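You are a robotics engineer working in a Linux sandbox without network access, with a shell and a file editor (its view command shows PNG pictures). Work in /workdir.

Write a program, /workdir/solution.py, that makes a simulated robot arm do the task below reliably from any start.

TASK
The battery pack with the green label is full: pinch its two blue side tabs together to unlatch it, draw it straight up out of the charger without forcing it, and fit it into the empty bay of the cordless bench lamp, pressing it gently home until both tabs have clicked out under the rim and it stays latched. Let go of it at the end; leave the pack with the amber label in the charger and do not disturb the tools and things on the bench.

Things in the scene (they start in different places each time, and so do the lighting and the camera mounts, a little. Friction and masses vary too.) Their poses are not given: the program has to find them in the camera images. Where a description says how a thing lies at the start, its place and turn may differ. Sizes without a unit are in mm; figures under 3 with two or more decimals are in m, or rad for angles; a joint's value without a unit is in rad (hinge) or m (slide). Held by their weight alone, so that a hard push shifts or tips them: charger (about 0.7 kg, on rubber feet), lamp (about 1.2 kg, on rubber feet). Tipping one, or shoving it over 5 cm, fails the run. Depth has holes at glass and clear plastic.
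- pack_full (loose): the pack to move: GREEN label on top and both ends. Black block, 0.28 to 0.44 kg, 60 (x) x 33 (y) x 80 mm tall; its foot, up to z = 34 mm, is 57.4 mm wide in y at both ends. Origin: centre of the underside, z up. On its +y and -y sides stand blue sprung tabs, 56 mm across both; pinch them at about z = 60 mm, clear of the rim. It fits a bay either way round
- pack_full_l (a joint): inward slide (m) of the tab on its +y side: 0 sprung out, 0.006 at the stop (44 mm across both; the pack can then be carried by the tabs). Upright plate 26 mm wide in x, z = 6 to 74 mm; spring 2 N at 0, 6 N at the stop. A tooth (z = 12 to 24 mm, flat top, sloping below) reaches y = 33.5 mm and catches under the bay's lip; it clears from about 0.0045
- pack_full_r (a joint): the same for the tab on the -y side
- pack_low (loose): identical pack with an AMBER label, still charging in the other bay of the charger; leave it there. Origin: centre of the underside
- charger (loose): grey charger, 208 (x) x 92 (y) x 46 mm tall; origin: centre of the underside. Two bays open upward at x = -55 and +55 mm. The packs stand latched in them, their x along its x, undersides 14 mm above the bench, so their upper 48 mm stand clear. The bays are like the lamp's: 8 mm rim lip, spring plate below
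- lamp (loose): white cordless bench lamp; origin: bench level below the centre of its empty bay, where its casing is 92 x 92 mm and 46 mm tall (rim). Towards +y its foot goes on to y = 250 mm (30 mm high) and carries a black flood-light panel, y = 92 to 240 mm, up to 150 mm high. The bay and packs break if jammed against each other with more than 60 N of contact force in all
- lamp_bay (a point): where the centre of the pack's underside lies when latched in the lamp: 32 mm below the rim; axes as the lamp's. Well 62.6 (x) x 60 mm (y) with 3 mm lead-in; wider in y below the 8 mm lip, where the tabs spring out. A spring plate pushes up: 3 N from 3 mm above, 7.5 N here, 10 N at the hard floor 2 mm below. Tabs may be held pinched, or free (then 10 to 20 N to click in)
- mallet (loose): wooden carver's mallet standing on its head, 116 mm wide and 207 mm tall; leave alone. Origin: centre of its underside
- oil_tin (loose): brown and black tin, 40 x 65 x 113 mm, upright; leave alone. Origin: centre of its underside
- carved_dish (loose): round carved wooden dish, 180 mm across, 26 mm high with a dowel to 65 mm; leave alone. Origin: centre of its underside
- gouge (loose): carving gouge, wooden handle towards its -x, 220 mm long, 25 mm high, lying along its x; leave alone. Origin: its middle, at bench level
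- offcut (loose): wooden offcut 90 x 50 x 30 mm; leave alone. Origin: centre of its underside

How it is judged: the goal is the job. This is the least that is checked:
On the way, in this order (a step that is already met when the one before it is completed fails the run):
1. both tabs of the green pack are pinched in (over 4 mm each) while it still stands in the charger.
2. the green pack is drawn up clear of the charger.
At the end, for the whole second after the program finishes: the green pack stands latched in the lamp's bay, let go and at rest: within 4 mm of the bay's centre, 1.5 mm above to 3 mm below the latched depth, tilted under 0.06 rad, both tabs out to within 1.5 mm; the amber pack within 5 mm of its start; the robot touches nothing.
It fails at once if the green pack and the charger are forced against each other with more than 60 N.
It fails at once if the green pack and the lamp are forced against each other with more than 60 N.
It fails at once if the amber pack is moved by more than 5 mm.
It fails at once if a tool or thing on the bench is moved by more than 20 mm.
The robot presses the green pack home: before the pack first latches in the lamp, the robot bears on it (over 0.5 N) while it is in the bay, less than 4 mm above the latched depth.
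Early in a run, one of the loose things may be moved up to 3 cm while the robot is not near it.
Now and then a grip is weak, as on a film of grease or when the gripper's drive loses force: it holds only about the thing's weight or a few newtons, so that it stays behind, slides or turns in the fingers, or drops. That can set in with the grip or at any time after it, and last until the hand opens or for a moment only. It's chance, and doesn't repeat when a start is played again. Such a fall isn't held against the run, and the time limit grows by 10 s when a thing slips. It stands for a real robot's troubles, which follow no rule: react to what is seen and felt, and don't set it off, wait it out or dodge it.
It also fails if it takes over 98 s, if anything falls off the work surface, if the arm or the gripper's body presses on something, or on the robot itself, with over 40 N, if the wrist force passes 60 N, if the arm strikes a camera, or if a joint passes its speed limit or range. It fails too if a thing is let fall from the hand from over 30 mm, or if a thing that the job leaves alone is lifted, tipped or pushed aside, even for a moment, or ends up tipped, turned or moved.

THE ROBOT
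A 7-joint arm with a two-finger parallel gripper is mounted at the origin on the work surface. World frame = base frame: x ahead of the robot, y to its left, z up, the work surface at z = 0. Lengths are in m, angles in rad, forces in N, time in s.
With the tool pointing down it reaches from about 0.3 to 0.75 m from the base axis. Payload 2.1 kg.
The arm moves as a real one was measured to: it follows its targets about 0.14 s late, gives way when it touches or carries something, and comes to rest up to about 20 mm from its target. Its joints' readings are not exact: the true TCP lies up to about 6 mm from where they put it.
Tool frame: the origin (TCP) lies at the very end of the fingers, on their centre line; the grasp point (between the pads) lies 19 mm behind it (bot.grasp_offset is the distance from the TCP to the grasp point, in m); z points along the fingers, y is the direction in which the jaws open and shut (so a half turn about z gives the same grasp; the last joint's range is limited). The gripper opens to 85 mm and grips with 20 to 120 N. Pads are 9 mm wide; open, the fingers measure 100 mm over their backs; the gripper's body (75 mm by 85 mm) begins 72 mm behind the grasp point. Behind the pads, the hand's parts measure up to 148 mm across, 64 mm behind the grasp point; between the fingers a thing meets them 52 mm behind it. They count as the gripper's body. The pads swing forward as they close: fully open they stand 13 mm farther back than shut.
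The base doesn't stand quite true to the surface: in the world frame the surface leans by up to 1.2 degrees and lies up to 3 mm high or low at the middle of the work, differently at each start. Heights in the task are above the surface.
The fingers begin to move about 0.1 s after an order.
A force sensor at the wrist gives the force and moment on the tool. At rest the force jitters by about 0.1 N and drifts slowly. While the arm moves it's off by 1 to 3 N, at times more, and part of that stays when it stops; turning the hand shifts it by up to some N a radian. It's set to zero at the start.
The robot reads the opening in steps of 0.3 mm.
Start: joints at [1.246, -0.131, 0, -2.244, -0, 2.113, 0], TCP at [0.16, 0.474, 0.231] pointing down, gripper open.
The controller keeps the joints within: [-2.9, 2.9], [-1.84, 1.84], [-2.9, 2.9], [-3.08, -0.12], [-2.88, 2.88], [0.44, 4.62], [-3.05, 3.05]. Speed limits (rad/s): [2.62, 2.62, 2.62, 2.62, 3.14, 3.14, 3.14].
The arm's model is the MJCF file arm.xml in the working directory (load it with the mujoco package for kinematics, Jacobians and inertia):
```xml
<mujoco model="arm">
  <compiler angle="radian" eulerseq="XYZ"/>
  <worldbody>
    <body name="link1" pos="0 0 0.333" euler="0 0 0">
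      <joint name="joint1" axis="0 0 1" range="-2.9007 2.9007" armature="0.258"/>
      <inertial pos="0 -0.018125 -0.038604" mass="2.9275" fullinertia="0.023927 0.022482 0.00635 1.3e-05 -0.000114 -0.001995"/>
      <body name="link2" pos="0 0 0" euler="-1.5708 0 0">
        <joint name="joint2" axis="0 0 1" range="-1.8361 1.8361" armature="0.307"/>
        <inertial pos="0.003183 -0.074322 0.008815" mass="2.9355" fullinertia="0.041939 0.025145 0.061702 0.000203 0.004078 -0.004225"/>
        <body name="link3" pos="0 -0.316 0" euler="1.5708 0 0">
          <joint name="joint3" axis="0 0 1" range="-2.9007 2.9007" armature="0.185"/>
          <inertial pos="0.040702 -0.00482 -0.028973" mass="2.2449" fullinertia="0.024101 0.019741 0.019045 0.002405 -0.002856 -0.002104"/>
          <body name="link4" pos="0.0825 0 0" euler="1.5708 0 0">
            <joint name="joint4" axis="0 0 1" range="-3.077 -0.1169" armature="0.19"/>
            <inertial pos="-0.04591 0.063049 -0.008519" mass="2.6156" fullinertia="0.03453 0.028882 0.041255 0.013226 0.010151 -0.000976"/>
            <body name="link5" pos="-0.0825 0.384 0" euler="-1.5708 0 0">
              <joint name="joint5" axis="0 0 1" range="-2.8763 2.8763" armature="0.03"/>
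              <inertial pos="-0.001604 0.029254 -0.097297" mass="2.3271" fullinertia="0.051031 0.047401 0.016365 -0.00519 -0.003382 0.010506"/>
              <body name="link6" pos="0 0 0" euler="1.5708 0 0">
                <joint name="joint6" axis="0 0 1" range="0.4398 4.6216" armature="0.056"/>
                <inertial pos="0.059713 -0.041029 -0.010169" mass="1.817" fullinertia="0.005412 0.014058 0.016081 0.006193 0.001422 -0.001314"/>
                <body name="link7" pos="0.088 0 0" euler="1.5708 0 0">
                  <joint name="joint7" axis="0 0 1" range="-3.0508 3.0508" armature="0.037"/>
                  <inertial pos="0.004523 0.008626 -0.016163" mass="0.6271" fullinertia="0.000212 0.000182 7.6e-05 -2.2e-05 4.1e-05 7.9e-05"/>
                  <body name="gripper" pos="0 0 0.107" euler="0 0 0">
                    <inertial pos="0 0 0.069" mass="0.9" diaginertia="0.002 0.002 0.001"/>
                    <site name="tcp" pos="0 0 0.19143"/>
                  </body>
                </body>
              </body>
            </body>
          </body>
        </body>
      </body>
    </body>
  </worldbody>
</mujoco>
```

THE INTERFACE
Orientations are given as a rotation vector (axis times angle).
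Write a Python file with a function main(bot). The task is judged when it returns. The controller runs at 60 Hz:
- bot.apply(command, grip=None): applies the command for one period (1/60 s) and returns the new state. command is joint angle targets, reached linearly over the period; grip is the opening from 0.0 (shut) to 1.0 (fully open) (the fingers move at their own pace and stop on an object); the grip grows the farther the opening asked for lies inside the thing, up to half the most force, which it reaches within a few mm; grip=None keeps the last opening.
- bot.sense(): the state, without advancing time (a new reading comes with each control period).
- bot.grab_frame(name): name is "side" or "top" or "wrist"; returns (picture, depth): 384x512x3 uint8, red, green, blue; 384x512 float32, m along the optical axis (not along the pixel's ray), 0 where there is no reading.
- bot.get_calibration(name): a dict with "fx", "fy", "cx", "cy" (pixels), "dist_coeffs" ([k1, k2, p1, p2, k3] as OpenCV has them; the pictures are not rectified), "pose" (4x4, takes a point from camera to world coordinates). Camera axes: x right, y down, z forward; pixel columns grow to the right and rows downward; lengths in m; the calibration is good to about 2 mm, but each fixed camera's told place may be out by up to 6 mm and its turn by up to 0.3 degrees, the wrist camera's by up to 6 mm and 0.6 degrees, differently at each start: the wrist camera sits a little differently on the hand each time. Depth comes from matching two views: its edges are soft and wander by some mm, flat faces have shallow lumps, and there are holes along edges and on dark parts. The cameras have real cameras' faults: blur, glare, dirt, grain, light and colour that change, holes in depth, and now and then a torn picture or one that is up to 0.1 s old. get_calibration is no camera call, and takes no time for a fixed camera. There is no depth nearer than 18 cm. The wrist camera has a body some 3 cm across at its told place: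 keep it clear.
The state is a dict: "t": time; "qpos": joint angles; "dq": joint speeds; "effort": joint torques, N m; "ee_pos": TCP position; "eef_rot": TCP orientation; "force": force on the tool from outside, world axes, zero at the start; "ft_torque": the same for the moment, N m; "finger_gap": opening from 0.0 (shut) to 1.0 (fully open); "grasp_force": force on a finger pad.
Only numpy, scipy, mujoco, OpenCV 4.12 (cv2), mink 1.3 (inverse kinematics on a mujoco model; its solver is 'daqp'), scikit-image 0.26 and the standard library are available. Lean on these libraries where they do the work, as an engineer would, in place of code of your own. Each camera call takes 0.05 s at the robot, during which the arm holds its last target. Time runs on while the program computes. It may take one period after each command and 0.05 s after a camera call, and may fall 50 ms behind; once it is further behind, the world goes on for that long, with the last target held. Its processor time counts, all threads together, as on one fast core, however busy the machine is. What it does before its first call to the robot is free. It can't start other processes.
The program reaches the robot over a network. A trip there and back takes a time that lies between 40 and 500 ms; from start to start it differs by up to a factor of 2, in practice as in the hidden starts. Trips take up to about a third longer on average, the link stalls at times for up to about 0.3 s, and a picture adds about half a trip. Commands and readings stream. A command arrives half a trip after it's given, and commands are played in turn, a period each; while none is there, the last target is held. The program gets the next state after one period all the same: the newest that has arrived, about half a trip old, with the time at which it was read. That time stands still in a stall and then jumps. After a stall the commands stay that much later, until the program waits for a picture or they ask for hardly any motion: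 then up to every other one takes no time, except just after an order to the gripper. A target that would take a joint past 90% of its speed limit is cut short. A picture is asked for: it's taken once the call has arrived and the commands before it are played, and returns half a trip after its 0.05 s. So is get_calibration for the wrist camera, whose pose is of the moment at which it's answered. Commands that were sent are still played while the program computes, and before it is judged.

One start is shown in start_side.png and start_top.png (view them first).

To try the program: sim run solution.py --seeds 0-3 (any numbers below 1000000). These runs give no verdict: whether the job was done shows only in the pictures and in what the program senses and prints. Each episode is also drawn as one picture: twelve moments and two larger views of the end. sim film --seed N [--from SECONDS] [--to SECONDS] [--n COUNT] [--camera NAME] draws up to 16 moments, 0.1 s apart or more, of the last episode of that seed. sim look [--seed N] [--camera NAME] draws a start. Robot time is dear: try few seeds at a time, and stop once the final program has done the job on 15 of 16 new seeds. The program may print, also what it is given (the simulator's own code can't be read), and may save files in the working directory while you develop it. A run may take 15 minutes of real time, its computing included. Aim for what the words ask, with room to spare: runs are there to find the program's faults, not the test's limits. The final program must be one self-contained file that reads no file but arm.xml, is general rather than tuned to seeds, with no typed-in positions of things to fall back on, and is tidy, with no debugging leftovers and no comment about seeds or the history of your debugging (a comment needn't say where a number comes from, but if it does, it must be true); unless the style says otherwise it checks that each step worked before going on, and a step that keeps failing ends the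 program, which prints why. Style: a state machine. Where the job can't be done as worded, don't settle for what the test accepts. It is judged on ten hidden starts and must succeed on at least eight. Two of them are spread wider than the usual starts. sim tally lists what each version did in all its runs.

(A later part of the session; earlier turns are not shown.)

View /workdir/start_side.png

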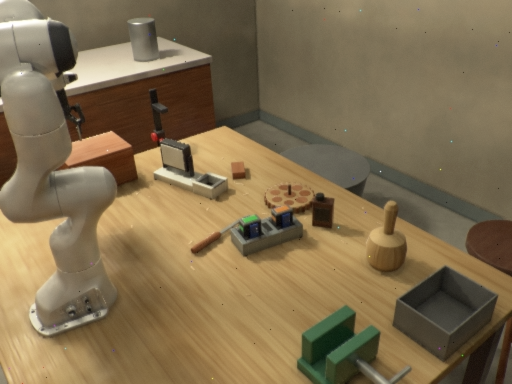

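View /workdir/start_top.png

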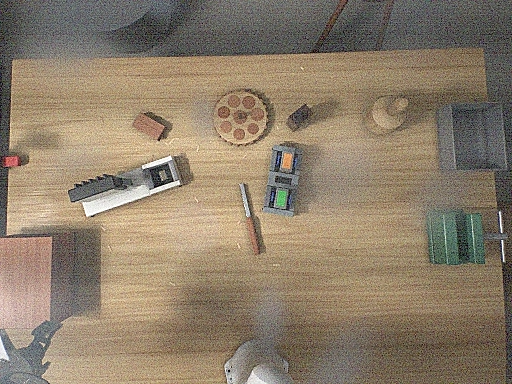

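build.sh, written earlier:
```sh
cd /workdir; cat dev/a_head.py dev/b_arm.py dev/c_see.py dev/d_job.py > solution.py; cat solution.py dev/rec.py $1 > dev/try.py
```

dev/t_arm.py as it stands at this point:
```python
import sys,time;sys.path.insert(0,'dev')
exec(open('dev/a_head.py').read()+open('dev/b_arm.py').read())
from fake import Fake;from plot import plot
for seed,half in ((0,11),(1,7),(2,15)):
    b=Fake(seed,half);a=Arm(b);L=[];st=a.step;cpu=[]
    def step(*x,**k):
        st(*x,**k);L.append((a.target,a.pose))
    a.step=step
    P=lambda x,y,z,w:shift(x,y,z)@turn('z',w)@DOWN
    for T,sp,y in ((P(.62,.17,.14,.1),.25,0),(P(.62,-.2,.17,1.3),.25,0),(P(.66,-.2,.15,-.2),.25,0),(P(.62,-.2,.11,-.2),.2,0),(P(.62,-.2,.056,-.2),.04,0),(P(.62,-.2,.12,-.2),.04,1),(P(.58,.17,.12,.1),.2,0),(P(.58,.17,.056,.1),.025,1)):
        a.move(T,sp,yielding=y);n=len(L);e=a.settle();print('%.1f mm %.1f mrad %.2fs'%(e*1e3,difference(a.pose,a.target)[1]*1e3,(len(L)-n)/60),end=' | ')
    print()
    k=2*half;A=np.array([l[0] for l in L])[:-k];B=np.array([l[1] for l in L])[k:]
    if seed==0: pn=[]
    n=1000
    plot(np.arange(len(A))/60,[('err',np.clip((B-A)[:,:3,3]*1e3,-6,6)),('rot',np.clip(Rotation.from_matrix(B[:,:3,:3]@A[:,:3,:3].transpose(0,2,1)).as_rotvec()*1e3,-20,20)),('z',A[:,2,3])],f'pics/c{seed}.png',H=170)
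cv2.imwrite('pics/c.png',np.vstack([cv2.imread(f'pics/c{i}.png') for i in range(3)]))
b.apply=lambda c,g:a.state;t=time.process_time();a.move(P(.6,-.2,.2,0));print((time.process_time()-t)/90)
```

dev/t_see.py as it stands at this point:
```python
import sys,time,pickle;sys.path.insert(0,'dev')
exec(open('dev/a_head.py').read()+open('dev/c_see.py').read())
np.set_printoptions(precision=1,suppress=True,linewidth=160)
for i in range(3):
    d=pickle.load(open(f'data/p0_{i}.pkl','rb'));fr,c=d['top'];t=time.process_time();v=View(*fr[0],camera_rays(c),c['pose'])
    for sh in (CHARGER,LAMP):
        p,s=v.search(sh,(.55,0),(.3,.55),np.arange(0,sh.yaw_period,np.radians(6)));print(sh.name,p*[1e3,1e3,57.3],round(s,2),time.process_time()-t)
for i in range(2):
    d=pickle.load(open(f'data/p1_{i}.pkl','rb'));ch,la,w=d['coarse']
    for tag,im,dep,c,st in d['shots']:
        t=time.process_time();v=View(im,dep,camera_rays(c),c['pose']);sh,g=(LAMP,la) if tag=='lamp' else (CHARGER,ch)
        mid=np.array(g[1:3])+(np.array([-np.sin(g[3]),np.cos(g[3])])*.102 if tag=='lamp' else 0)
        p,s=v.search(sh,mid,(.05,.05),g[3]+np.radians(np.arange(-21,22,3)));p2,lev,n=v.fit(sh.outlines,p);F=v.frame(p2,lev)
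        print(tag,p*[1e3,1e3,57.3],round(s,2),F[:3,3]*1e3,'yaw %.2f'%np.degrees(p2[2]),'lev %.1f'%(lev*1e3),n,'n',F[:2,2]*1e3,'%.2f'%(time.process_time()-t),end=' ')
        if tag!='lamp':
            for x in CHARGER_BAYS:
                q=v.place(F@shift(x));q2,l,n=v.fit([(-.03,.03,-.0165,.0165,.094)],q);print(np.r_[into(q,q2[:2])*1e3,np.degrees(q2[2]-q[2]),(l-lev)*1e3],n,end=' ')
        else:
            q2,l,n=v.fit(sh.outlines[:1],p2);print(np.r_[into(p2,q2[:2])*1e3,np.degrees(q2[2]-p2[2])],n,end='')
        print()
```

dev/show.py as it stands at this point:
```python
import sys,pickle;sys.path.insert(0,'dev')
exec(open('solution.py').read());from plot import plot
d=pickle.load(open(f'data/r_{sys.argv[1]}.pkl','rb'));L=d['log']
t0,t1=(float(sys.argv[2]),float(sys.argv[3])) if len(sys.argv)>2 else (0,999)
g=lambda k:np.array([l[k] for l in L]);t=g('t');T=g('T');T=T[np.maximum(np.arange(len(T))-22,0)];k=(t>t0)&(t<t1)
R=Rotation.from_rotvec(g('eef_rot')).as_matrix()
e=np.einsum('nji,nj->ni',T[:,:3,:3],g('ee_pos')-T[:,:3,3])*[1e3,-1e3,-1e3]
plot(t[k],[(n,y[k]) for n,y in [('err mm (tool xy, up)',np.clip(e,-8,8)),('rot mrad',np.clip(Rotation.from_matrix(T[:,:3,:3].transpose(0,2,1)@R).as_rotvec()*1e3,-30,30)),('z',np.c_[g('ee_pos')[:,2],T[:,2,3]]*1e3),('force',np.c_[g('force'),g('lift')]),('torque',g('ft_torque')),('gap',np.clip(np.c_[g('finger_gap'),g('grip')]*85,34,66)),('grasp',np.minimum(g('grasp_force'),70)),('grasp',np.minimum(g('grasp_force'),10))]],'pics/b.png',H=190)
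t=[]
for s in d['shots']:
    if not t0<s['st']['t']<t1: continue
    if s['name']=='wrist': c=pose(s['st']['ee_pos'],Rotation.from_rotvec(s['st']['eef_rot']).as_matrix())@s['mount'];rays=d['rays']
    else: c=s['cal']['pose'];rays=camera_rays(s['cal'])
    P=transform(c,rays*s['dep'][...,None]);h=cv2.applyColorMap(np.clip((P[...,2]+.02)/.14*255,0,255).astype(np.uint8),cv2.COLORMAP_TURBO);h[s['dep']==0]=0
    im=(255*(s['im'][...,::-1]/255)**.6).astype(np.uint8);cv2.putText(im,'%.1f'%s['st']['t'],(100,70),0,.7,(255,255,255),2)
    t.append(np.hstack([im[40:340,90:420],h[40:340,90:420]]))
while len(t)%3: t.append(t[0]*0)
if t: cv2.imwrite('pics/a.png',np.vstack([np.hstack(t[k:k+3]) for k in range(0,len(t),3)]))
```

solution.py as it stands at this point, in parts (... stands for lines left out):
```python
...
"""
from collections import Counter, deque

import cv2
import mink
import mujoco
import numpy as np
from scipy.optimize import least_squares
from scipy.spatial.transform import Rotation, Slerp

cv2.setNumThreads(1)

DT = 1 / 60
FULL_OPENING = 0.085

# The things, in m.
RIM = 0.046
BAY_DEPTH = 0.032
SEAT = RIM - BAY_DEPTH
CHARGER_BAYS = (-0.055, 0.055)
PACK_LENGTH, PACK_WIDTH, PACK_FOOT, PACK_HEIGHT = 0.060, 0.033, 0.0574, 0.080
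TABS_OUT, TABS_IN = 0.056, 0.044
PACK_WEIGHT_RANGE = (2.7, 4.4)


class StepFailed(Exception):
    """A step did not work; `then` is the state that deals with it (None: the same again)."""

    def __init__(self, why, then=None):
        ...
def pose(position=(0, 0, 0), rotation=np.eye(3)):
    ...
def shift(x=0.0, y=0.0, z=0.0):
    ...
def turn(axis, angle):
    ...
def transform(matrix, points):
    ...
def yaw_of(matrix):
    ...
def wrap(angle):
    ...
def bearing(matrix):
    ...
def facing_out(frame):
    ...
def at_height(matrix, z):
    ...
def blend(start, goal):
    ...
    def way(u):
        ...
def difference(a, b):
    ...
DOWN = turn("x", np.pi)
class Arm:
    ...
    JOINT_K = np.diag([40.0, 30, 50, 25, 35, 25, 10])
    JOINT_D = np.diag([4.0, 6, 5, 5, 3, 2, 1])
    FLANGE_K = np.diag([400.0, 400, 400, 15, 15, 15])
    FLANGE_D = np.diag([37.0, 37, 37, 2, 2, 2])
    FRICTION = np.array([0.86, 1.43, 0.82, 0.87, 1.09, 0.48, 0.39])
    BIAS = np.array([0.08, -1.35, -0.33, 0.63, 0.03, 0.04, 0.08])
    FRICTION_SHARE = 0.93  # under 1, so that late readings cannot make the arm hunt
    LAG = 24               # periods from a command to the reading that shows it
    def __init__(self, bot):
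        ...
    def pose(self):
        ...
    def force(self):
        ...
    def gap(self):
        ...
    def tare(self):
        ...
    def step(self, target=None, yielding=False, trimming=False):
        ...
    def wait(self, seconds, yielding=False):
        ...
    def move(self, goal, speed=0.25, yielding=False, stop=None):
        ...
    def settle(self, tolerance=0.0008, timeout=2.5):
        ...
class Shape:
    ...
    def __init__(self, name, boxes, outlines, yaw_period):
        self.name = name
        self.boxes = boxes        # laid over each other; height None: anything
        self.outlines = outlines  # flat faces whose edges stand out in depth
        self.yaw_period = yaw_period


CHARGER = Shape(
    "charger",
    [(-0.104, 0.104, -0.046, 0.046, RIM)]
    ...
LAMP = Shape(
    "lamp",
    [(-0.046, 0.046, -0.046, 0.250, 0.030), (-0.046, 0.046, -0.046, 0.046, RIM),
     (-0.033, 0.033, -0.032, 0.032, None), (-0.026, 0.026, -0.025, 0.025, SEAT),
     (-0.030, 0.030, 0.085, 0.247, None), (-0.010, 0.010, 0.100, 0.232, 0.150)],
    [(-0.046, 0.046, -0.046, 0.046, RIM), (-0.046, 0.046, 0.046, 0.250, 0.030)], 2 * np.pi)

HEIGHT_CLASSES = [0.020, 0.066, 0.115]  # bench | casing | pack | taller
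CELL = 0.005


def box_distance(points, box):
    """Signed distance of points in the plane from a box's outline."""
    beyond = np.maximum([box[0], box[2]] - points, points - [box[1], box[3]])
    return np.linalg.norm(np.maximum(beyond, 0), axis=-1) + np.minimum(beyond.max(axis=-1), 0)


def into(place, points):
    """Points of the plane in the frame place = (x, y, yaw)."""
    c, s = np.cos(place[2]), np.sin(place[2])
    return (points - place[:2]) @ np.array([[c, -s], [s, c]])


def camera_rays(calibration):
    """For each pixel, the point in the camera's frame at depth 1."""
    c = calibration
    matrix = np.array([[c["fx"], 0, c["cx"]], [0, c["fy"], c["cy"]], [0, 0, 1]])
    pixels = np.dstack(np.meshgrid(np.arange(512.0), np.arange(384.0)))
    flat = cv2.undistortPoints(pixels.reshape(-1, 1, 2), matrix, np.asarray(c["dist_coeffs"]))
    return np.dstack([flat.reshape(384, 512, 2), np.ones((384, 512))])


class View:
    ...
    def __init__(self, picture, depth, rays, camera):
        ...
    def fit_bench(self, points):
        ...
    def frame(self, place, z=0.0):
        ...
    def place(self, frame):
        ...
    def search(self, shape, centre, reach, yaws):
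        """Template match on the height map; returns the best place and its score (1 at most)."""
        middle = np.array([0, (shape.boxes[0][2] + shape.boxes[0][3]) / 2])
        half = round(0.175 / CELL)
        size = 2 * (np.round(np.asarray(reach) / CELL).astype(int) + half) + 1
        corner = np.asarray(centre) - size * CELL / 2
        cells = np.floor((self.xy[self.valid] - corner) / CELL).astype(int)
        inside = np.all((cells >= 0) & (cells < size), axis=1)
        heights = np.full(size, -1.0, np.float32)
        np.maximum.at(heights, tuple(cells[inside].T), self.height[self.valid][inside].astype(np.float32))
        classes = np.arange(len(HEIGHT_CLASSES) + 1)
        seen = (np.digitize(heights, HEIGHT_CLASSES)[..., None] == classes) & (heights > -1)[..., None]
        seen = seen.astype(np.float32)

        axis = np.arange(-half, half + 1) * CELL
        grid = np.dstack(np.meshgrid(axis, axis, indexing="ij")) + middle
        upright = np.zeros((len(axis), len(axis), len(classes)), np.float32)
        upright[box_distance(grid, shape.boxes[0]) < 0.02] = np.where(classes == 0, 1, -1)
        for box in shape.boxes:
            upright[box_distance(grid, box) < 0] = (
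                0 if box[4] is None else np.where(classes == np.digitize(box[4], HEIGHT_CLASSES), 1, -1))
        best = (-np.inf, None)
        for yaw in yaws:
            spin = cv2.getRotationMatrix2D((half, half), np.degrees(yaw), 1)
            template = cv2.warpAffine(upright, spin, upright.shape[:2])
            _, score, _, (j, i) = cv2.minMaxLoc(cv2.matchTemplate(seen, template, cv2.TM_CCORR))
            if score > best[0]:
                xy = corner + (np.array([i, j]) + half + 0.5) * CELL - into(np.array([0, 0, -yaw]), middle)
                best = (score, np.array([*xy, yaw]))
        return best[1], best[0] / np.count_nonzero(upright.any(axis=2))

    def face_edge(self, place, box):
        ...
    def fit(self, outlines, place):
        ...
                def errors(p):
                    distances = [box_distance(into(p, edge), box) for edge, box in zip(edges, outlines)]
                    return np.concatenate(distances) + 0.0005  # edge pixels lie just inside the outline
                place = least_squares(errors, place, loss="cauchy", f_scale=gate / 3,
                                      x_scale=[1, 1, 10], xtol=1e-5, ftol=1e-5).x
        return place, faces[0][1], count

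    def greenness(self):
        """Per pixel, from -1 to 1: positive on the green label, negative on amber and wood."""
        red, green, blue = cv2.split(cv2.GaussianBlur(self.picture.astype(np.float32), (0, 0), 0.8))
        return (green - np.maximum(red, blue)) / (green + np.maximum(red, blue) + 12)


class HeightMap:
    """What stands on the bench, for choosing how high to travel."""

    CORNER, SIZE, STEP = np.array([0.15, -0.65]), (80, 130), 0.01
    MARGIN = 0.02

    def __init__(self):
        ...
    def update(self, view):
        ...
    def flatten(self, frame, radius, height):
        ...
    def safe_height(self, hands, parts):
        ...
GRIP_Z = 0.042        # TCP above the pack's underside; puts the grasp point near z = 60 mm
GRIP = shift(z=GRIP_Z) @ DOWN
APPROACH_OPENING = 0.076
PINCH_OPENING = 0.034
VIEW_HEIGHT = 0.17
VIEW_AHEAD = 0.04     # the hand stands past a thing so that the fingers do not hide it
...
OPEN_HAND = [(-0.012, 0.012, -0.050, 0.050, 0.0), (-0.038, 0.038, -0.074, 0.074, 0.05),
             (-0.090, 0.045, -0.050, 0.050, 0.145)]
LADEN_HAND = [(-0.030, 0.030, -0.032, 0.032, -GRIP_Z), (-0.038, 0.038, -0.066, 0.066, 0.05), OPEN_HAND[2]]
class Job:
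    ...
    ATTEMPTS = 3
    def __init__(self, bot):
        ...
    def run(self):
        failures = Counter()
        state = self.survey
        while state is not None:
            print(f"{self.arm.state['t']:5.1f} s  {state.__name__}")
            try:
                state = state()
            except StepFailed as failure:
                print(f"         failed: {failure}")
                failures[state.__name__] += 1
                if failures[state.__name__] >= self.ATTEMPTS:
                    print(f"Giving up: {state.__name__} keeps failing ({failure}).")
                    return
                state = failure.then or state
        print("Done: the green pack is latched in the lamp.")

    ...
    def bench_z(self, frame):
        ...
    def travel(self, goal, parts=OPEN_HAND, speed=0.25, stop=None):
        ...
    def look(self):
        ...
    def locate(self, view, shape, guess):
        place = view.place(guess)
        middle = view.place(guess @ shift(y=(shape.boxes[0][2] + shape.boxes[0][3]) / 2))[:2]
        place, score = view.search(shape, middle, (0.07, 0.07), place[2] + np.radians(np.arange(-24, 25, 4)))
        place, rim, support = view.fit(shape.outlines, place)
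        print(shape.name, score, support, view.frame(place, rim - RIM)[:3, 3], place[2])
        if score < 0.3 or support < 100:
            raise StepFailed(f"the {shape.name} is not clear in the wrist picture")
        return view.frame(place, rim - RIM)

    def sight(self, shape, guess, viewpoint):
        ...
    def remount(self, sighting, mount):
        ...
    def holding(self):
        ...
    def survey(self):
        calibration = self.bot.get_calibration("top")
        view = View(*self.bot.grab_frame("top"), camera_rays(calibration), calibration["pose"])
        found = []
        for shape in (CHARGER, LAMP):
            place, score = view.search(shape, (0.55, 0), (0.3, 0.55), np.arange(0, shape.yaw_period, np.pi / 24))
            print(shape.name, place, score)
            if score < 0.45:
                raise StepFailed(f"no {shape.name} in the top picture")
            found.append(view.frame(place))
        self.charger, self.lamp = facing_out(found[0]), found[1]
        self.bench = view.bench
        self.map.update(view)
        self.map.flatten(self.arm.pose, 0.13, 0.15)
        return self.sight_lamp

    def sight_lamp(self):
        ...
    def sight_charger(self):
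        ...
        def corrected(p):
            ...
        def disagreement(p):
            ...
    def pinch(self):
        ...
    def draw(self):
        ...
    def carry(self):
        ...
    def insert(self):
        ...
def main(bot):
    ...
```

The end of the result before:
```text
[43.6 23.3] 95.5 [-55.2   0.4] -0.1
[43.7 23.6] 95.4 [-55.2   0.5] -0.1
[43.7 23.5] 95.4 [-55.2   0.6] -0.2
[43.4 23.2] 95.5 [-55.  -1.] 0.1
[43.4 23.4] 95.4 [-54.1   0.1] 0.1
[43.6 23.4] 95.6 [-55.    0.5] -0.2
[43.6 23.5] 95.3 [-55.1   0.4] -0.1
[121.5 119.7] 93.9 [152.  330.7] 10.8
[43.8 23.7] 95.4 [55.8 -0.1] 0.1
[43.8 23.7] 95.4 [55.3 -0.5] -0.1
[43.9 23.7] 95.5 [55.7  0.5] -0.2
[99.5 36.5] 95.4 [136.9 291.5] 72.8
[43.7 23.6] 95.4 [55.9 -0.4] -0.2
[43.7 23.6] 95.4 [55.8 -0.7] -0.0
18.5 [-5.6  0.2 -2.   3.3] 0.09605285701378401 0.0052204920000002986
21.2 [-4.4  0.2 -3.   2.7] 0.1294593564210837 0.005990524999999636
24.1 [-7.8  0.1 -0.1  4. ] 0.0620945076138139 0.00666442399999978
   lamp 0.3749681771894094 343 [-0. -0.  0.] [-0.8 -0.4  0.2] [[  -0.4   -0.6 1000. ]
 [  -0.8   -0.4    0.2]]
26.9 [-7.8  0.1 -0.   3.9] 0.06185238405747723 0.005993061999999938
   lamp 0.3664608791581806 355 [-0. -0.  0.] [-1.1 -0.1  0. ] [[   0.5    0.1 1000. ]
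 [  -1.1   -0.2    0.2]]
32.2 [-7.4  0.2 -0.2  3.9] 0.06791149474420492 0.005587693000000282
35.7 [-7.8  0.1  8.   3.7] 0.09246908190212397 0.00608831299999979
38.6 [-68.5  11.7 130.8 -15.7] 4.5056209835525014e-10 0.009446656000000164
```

```bash
cd /workdir; python - <<'E'
p='dev/a_head.py';s=open(p).read()
s=s.replace('''PACK_LENGTH, PACK_WIDTH, PACK_FOOT, PACK_HEIGHT = 0.060, 0.033, 0.0574, 0.080
TABS_OUT, TABS_IN = 0.056, 0.044
''','''PACK_HEIGHT = 0.080
TABS_OUT, TABS_IN = 0.056, 0.044
LABEL = (-0.0219, 0.0219, -0.0118, 0.0118)  # the top label, as measured in wrist pictures
LABEL_Z = 0.081
''').replace('''from scipy.optimize import least_squares
from scipy.spatial.transform import Rotation, Slerp
''','''from scipy import ndimage
from scipy.optimize import least_squares
from scipy.spatial.transform import Rotation, Slerp
from skimage.measure import find_contours
''')
open(p,'w').write(s)
p='dev/c_see.py';s=open(p).read()
a=s.index('    def greenness');b=s.index('class HeightMap')
s=s[:a]+'''    def tint(self, channel):
        """Per pixel, from -1 to 1: how far one colour channel outweighs the other two."""
        smooth = cv2.GaussianBlur(self.picture.astype(np.float32), (0, 0), 0.8)
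        own, rest = smooth[..., channel], np.delete(smooth, channel, axis=2).max(axis=2)
        return (own - rest) / (own + rest + 12)

    def green_patches(self):
        """The green patches that are large enough to be a label, largest first, each as (mask, rays of its outline)."""
        colours = self.picture.astype(np.float32)
        excess = colours[..., GREEN] - np.delete(colours, GREEN, axis=2).max(axis=2)
        _, labels, stats, _ = cv2.connectedComponentsWithStats((self.tint(GREEN) > 0.09).astype(np.uint8))
        areas = stats[1:, cv2.CC_STAT_AREA]
        for index in np.argsort(-areas)[:min(4, np.count_nonzero(areas > 120))]:
            patch = labels == index + 1
            core, near = ndimage.binary_erosion(patch, iterations=2), ndimage.binary_dilation(patch, iterations=2)
            if not core.any():
                continue
            outside = np.median(excess[near & ~ndimage.binary_dilation(patch)])
            level = (np.median(excess[core]) + outside) / 2
            contour = max(find_contours(np.where(near, excess, outside), level), key=len)
            yield patch, np.column_stack([ndimage.map_coordinates(self.rays[..., i], contour.T, order=1)
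                                          for i in range(3)])

    def standing_pack(self, centre, reach):
        """The green pack's pose if its top label shows within reach of centre, else None."""
        camera = np.linalg.inv(self.bench) @ self.camera
        for patch, rays in self.green_patches():
            face = ndimage.binary_dilation(patch, iterations=2) & self.valid
            points = np.c_[self.xy[face], self.height[face]]
            if len(points) < 60:
                continue
            middle = np.median(points, axis=0)
            points = points[np.linalg.norm(points - middle, axis=1) < 0.03]
            normal = np.linalg.svd(points - points.mean(axis=0), full_matrices=False)[2][2]
            normal *= np.sign(normal[2])
            if np.linalg.norm(middle[:2] - centre) > reach or middle[2] < 0.07 or normal[2] < np.cos(0.7):
                continue
            if normal[2] > np.cos(0.06):
                normal = np.array([0, 0, 1])
            plane = pose(points.mean(axis=0), Rotation.align_vectors(normal, [0, 0, 1])[0].as_matrix())
            outline = on_plane(rays, np.linalg.inv(plane) @ camera)
            along = np.linalg.svd(outline - outline.mean(axis=0), full_matrices=False)[2][0]
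            fit = least_squares(lambda p: box_distance(into(p, outline), LABEL),
                                [*outline.mean(axis=0), np.arctan2(along[1], along[0])],
                                loss="cauchy", f_scale=0.001, x_scale=[1, 1, 30])
            if np.percentile(np.abs(fit.fun), 60) < 0.0015:
                return self.bench @ plane @ shift(*fit.x[:2], -LABEL_Z) @ turn("z", fit.x[2])
        return None

    def held_pack(self, mount, expected):
        """The pack's pose in the hand, from its label's outline; None if no label fits."""
        def slid(p):
            return expected @ shift(p[0], p[1], LABEL_Z + p[2]) @ turn("y", p[3])

        for _, rays in self.green_patches():
            fit = least_squares(lambda p: box_distance(on_plane(rays, np.linalg.inv(slid(p)) @ mount), LABEL),
                                np.zeros(4), loss="soft_l1", f_scale=0.0005, x_scale=[1, 1, 1, 10], max_nfev=40)
            if np.percentile(np.abs(fit.fun), 75) < 0.0007 and np.abs(fit.x[:3]).max() < 0.04:
                return slid(fit.x) @ shift(z=-LABEL_Z)
        return None


'''+s[b:]
s=s.replace('''def camera_rays''','''def on_plane(rays, camera):
    """Where a camera's rays meet the plane z = 0 of the frame its pose is given in."""
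    directions = rays @ camera[:3, :3].T
    return camera[:2, 3] - directions[:, :2] * camera[2, 3] / directions[:, 2:]


def camera_rays''').replace("CELL = 0.005\n","CELL = 0.005\nGREEN, BLUE = 1, 2\n")
open(p,'w').write(s)
E
cat > dev/d_job.py <<'E'
# ---------------------------------------------------------------- the job

GRIP_Z = 0.039        # TCP above the pack's underside; puts the grasp point near z = 60 mm
PAD_SWING = 0.0045    # how far the pads come forward while they pinch the tabs in
APPROACH_OPENING = 0.076
PINCH_OPENING = 0.034
PRESS_FORCE = 10.0
CLEARANCE = 0.028     # of the carried pack above a rim
VIEW_HEIGHT = 0.17
VIEW_AHEAD = 0.04     # the hand stands past a thing so that the fingers do not hide it
VIEW_REACH = 0.75

# Boxes round the hand, with the height of each one's underside above the TCP.
OPEN_HAND = [(-0.012, 0.012, -0.050, 0.050, 0.0), (-0.038, 0.038, -0.074, 0.074, 0.05),
             (-0.090, 0.045, -0.050, 0.050, 0.145)]
LADEN_HAND = [(-0.030, 0.030, -0.032, 0.032, -0.047), (-0.038, 0.038, -0.066, 0.066, 0.05), OPEN_HAND[2]]


class Job:
    """The state machine. Each state is a method that checks its work and returns the next state."""

    ATTEMPTS = 4

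    def __init__(self, bot):
        self.bot = bot
        self.arm = Arm(bot)
        self.map = HeightMap()
        wrist = bot.get_calibration("wrist")
        self.rays = camera_rays(wrist)
        self.mount = np.linalg.inv(self.arm.pose) @ wrist["pose"]
        self.failures = Counter()
        self.bench = self.charger = self.lamp = None
        self.lamp_sighting = None  # (hand's pose, lamp's pose in the camera)
        self.pack = None           # where the pack last stood, or was lost
        self.grip = None           # the hand's pose in the frame of the held pack
        self.held_as = None        # the pack's pose in the hand, as the camera saw it in this grip

    def run(self):
        state = self.survey
        while state is not None:
            name = state.__name__
            print(f"{self.arm.state['t']:5.1f} s  {name}")
            try:
                state = state()
            except StepFailed as failure:
                self.failures[name] += 1
                if self.failures[name] >= self.ATTEMPTS:
                    print(f"Giving up: {name} keeps failing: {failure}.")
                    return
                print(f"         failed: {failure}")
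                state = failure.then or state
        print(f"{self.arm.state['t']:5.1f} s  done: the green pack is latched in the lamp")

    # ---- moving and looking

    @property
    def bay(self):
        """The pose of a pack latched in the lamp."""
        return facing_out(self.lamp) @ shift(z=SEAT)

    def in_bay(self, pack):
        offset = (np.linalg.inv(self.bay) @ pack)[:3]
        return np.hypot(*offset[:2, 3]) < 0.004 and offset[2, 3] < BAY_DEPTH - 0.008 and offset[2, 2] > np.cos(0.1)

    def travel(self, goal, parts=OPEN_HAND, speed=0.25, stop=None):
        """Go over whatever is in the way to goal, or to the lowest safe pose above it."""
        way = blend(self.arm.target, goal)
        ground = transform(self.bench, np.array([*goal[:2, 3], 0]))[2]
        z = ground + self.map.safe_height(map(way, np.linspace(0, 1, 30)), parts)
        route = [at_height(goal, max(z, goal[2, 3]))]
        if self.arm.target[2, 3] < z - 0.004:
            route.insert(0, at_height(self.arm.target, z))
        return all(self.arm.move(waypoint, speed, stop=stop) for waypoint in route)

    def look(self):
        picture, depth = self.bot.grab_frame("wrist")
        self.arm.step(yielding=True)
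        return View(picture, depth, self.rays, self.arm.pose @ self.mount)

    def look_at(self, spot, ahead=VIEW_AHEAD, height=VIEW_HEIGHT):
        """Take a picture from above a spot on the bench, with the hand along the spot's x."""
        hand = spot @ shift(x=ahead, z=height) @ DOWN
        hand[:2, 3] *= min(1, VIEW_REACH / np.hypot(*hand[:2, 3]))
        self.travel(hand)
        self.arm.settle(tolerance=0.01)
        return self.look()

    def on_bench(self, frame):
        local = np.linalg.inv(self.bench) @ frame
        return facing_out(self.bench @ shift(*local[:2, 3]) @ turn("z", yaw_of(local)))

    def locate(self, view, shape, guess):
        """The pose of the charger or the lamp, near a guess, in a wrist view."""
        middle = view.place(guess @ shift(*shape.middle))
        place, score = view.search(shape, middle[:2], (0.07, 0.07), middle[2] + np.radians(np.arange(-24, 25, 4)))
        place, rim, support = view.fit(shape.outlines, place)
        if score < 0.22 or support < 90:
            raise StepFailed(f"the {shape.name} is not clear in the wrist picture")
        return view.frame(place, rim - RIM)

    def greener_bay(self, view):
        green, colours = view.tint(GREEN), []
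        for x in CHARGER_BAYS:
            local = into(view.place(self.charger @ shift(x)), view.xy)
            top = view.valid & (view.height > 0.085) & (box_distance(local, LABEL) < -0.002)
            colours.append(np.median(green[top]) if top.any() else np.nan)
        if not (abs(colours[0] - colours[1]) > 0.1 and max(colours) > 0):
            raise StepFailed("cannot tell the green pack from the amber one")
        return shift(CHARGER_BAYS[np.argmax(colours)])

    def calibrate(self, sightings):
        """Correct the wrist camera's mount so that two sightings, a quarter turn apart, agree."""
        def corrected(p):
            return pose(self.mount[:3, 3] + [p[0], p[1], 0], turn("xy", p[2:])[:3, :3] @ self.mount[:3, :3])

        def disagreement(p):
            first, second = (hand @ corrected(p) @ thing for hand, thing in sightings)
            return (first - second)[:2, 2:].ravel()

        correction = least_squares(disagreement, np.zeros(4)).x
        if np.hypot(*correction[:2]) > 0.013 or np.hypot(*correction[2:]) > 0.03:
            raise StepFailed("the two pictures of the charger disagree")
        self.mount = corrected(correction)

    # ---- the hand

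    def pinching(self):
        """The tabs' springs give 6 N at most, so a much larger force means both are at their stops."""
        return self.arm.state["grasp_force"] > 15 and self.arm.gap < TABS_IN + 0.002

    def hand_empty(self):
        return self.arm.state["grasp_force"] < 0.3

    def require_pack(self):
        if self.hand_empty():
            self.pack = self.arm.pose
            raise StepFailed("the pack has left the fingers", self.find_pack)

    def slipped(self, view):
        """Whether the pack has slid or turned in the fingers; if so, self.grip is brought up to date."""
        now = view.held_pack(self.mount, np.linalg.inv(self.grip))
        if now is None or self.held_as is None:
            return False
        label = shift(z=LABEL_Z)
        change = np.linalg.inv(self.held_as @ label) @ now @ label
        if abs(change[0, 3]) < 0.0015 and abs(change[2, 3]) < 0.005 and abs(change[0, 2]) < 0.06:
            return False
        self.grip = np.linalg.inv(now) @ self.held_as @ self.grip
        self.held_as = now
        return True

    def bear_down(self, force, seconds):
        for lift in np.linspace(self.arm.lift, -force, round(seconds / DT)):
            self.arm.lift = lift
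            self.arm.step(yielding=True)

    def let_go(self):
        """Open the hand and draw it back from the pack along the fingers."""
        arm = self.arm
        arm.opening, arm.lift = max(arm.opening, APPROACH_OPENING), 0.0
        arm.wait(0.4, yielding=True)
        arm.move(arm.pose @ shift(z=-0.06), speed=0.08)

    # ---- states

    def survey(self):
        """Find the charger and the lamp, roughly, with the top camera."""
        calibration = self.bot.get_calibration("top")
        view = View(*self.bot.grab_frame("top"), camera_rays(calibration), calibration["pose"])
        found = []
        for shape in (CHARGER, LAMP):
            place, score = view.search(shape, (0.5, 0), (0.32, 0.58), np.arange(0, shape.yaw_period, np.pi / 24))
            if score < 0.45:
                raise StepFailed(f"no {shape.name} in the top picture")
            found.append(view.frame(place))
        self.bench, self.charger, self.lamp = view.bench, facing_out(found[0]), found[1]
        self.map.update(view)
        self.map.flatten(self.arm.pose, 0.13, 0.15)
        return self.sight_lamp

    def sight_lamp(self):
        """Measure the lamp from above while the hand is still empty."""
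        for _ in range(2):
            guess = self.lamp
            view = self.look_at(facing_out(guess))
            self.map.update(view)
            self.lamp = self.locate(view, LAMP, guess)
            if difference(self.lamp, guess)[0] < 0.02:
                break
        self.lamp_sighting = (self.arm.pose, np.linalg.inv(view.camera) @ self.lamp)
        return self.sight_charger

    def sight_charger(self):
        """Measure the charger from two sides, which also tells how the camera sits on the hand."""
        viewpoint, sightings = turn("z", -np.copysign(np.pi / 2, bearing(self.charger))), []
        for _ in range(2):
            view = self.look_at(self.charger @ viewpoint)
            self.map.update(view)
            self.charger = self.locate(view, CHARGER, self.charger)
            if not sightings:
                viewpoint = self.greener_bay(view)
            sightings.append((self.arm.pose, np.linalg.inv(view.camera) @ self.charger))
        self.calibrate(sightings)
        self.charger, self.lamp = (hand @ self.mount @ thing for hand, thing in (sightings[1], self.lamp_sighting))
        self.pack = self.charger @ viewpoint @ shift(z=SEAT)
        return self.pinch

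    def pinch(self):
        """Put the fingers round the pack and press both tabs in."""
        arm = self.arm
        on_bench = (np.linalg.inv(self.on_bench(self.pack)) @ self.pack)[2, 3] < SEAT / 2
        grip = shift(z=GRIP_Z + (0.006 if on_bench else 0)) @ DOWN
        above = self.pack @ shift(z=PACK_HEIGHT + 0.005) @ DOWN
        arm.opening = APPROACH_OPENING
        self.travel(above)
        arm.move(above)
        arm.settle(tolerance=0.002)
        arm.tare()
        if not arm.move(self.pack @ grip, speed=0.035, stop=lambda: np.linalg.norm(arm.force) > 5):
            raise StepFailed("the fingers touched something on the way down", self.find_pack)
        if arm.settle() > 0.003:
            raise StepFailed("the hand did not reach the tabs", self.find_pack)
        arm.tare()
        reached = np.linalg.inv(self.pack) @ arm.pose
        self.grip = shift(x=reached[0, 3], z=reached[2, 3] + PAD_SWING) @ DOWN
        for arm.opening in np.linspace(TABS_OUT + 0.008, PINCH_OPENING, 70):
            arm.step(yielding=True)
        arm.wait(0.3, yielding=True)
        self.held_as = self.look().held_pack(self.mount, np.linalg.inv(self.grip))
        if not self.pinching():
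            raise StepFailed("the tabs are not pinched in", self.find_pack)
        self.map.flatten(self.pack, 0.05, 0.0 if on_bench else RIM)
        return self.press_home if self.in_bay(self.pack) else self.draw

    def draw(self):
        """Draw the pack up along its own axis, without forcing it."""
        arm = self.arm
        start, grip = self.pack, self.grip
        arm.lift = np.mean(PACK_WEIGHT_RANGE)
        if not arm.move(start @ shift(z=BAY_DEPTH + CLEARANCE) @ grip, speed=0.03, yielding=True,
                        stop=lambda: arm.force[2] < -12):
            arm.move(start @ grip, speed=0.05, yielding=True)
            raise StepFailed("the pack does not come free", self.find_pack)
        arm.settle(tolerance=0.01)
        view = self.look()
        self.require_pack()
        if self.slipped(view) or not self.pinching():
            arm.tare()
            arm.move(start @ self.grip, speed=0.025, yielding=True, stop=lambda: arm.force[2] > 6)
            self.bear_down(0, 0.3)
            raise StepFailed("the grip is slipping, so the pack was put back", self.find_pack)
        arm.lift = np.clip(-arm.force[2], *PACK_WEIGHT_RANGE)
        return self.carry

    def carry(self):
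        self.travel(self.bay @ shift(z=BAY_DEPTH + CLEARANCE) @ self.grip, LADEN_HAND, speed=0.17, stop=self.hand_empty)
        self.require_pack()
        return self.line_up

    def line_up(self):
        """Just above the bay, check that the lamp and the pack in the hand are where they were."""
        arm = self.arm
        arm.settle(tolerance=0.01)
        view = self.look()
        self.require_pack()
        if self.slipped(view):
            print("         the pack has shifted in the fingers")
        lamp = self.locate(view, LAMP, self.lamp)
        distance, angle = difference(lamp, self.lamp)
        if distance > 0.0025 or angle > 0.025 or self.failures["insert"]:
            self.lamp = lamp
        if distance > 0.01:
            raise StepFailed("the lamp has moved", self.carry)
        arm.move(self.bay @ shift(z=BAY_DEPTH + 0.009) @ self.grip, speed=0.05)
        if arm.settle() > 0.003:
            raise StepFailed("the hand does not come to rest above the bay", self.carry)
        self.require_pack()
        return self.insert

    def insert(self):
        """Lower the pack into the bay, letting the lead-in guide it."""
        arm = self.arm
        arm.tare()
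        arm.move(self.bay @ self.grip, speed=0.02, yielding=True, stop=lambda: arm.force[2] > 15)
        arm.wait(0.4, yielding=True)
        self.require_pack()
        height = (np.linalg.inv(self.bay) @ arm.pose @ np.linalg.inv(self.grip))[2, 3]
        if height > BAY_DEPTH - 0.01:
            arm.move(self.bay @ shift(z=BAY_DEPTH + CLEARANCE) @ self.grip, speed=0.05, yielding=True)
            raise StepFailed("the pack stands on the rim", self.line_up)
        return self.press_home

    def press_home(self):
        """Press the pack onto the bay's floor and let the tabs out under the rim, feeling them follow."""
        arm = self.arm
        self.pack = self.bay
        arm.move(self.bay @ shift(z=-0.002) @ self.grip, speed=0.02, yielding=True)
        self.bear_down(PRESS_FORCE, 0.8)
        arm.wait(0.5, yielding=True)
        felt = []
        for arm.opening in np.r_[np.linspace(TABS_IN, TABS_OUT + 0.004, 70), np.full(35, TABS_OUT + 0.004)]:
            arm.lift = np.interp(arm.opening, (TABS_IN + 0.003, TABS_OUT), (-PRESS_FORCE, 0))
            arm.step(yielding=True)
            felt.append((arm.gap, arm.state["grasp_force"]))
        # Each tab's spring pushes with over 2 N for as long as it follows its pad.
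        spread = max((gap for gap, force in felt if force > 1.8), default=0)
        print(f"         tabs felt out to {spread * 1000:.1f} mm")
        if spread < TABS_OUT - 0.002:
            raise StepFailed("the tabs did not click out", self.find_pack)
        return self.inspect

    def inspect(self):
        """Let go, and see that the pack stays down."""
        self.let_go()
        for _ in range(3):
            view = self.look_at(facing_out(self.lamp), height=0.14)
            self.lamp = self.locate(view, LAMP, self.lamp)
            pack = view.standing_pack(view.place(self.bay)[:2], 0.03)
            if pack is not None:
                break
        else:
            raise StepFailed("the pack is not to be seen in the lamp", self.find_pack)
        offset = (np.linalg.inv(self.bay) @ pack)[:3, 3]
        print(f"         the pack stands at {np.round(offset * 1000, 1)} mm from the latched position")
        if not self.in_bay(pack) or offset[2] > 0.0015:
            raise StepFailed("the pack has not stayed down", self.find_pack)
        return None

    def find_pack(self):
        """Open the hand and look for the pack round where it was last known to be."""
        self.let_go()
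        spot = self.on_bench(self.pack)
        view = self.look_at(spot, ahead=VIEW_AHEAD + 0.04 * self.failures["find_pack"])
        pack = view.standing_pack(view.place(spot)[:2], 0.3)
        if pack is None:
            raise StepFailed("the pack is not standing anywhere in sight")
        self.pack = facing_out(pack)
        if difference(self.on_bench(pack), spot)[0] > 0.03:
            view = self.look_at(self.on_bench(pack))
            pack = view.standing_pack(view.place(pack)[:2], 0.1)
            if pack is not None:
                self.pack = facing_out(pack)
        return self.pinch


def main(bot):
    Job(bot).run()
E
python - <<'E'
p='/workdir/dev/c_see.py';s=open(p).read()
s=s.replace("        self.yaw_period = yaw_period\n","        self.yaw_period = yaw_period\n        self.middle = np.reshape(boxes[0][:4], (2, 2)).mean(axis=1)\n")
s=s.replace("        middle = np.array([0, (shape.boxes[0][2] + shape.boxes[0][3]) / 2])\n","").replace('indexing="ij")) + middle','indexing="ij")) + shape.middle').replace("-yaw]), middle)","-yaw]), shape.middle)")
open(p,'w').write(s)
E
sh dev/build.sh; cat > dev/t2.py <<'E'
import sys,pickle,time
exec(open('solution.py').read())
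np.set_printoptions(precision=1,suppress=True,linewidth=160)
d=pickle.load(open(f'data/r_{sys.argv[1]}.pkl','rb'));G=shift(z=.0466)@DOWN
for s in d['shots'][1:]:
    if s['name']!='wrist': continue
    hand=pose(s['st']['ee_pos'],Rotation.from_rotvec(s['st']['eef_rot']).as_matrix());t=time.process_time();v=View(s['im'],s['dep'],d['rays'],hand@s['mount'])
    h=v.held_pack(s['mount'],np.linalg.inv(G));t1=time.process_time()-t;p=v.standing_pack(hand[:2,3],.2)
    print('%.1f'%s['st']['t'],None if h is None else np.r_[(G@h@shift(z=LABEL_Z))[:3,3]*1e3,(G@h)[0,2]*57.3],None if p is None else [(np.linalg.inv(s[k])@p)[:3,2:].T*1e3 for k in ('charger','lamp')],t1,time.process_time()-t)
E
python dev/t2.py 7f731a
```

```text
4.3 None None 0.039273903 0.05595133899999993
5.9 None None 0.025331551000000063 0.04199832000000003
8.7 None [array([[  5. ,   9.3, 999.9],
       [-65. , -16. ,  20.2]]), array([[   5.5,    1.1, 1000. ],
       [ -56.6, -317.4,   12.6]])] 0.041735271000000074 0.06933424200000005
11.4 None [array([[  -6. ,   -1.8, 1000. ],
       [ -45.2,    0.6,   13.5]]), array([[   0.2,   -2.3, 1000. ],
       [ -48.3, -314.8,   12.4]])] 0.043608083000000075 0.07254048800000001
18.5 [ 0.5  0.2 79.   0.2] None 0.038224363999999955 0.06263601699999999
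21.2 [ 0.9  0.2 78.2 -0.3] None 0.035908245000000116 0.05978530100000001
24.1 [-0.8  0.1 81.1  1. ] None 0.03849130899999986 0.06996944999999988
26.9 [-0.8  0.1 81.   0.9] None 0.03631454699999992 0.060796006999999985
32.2 [-0.6  0.2 81.   0.9] None 0.03637217199999987 0.0610567689999999
35.7 [-1.1  0.1 89.4  0.9] None 0.0370851940000001 0.06271470700000004
38.6 None [array([[   0.1,    1.5, 1000. ],
       [  84.8,  288.8,   14.7]]), array([[   0.3,    0.3, 1000. ],
       [  -0.1,    0.4,   14.2]])] 0.04078760800000003 0.06876187700000003
```

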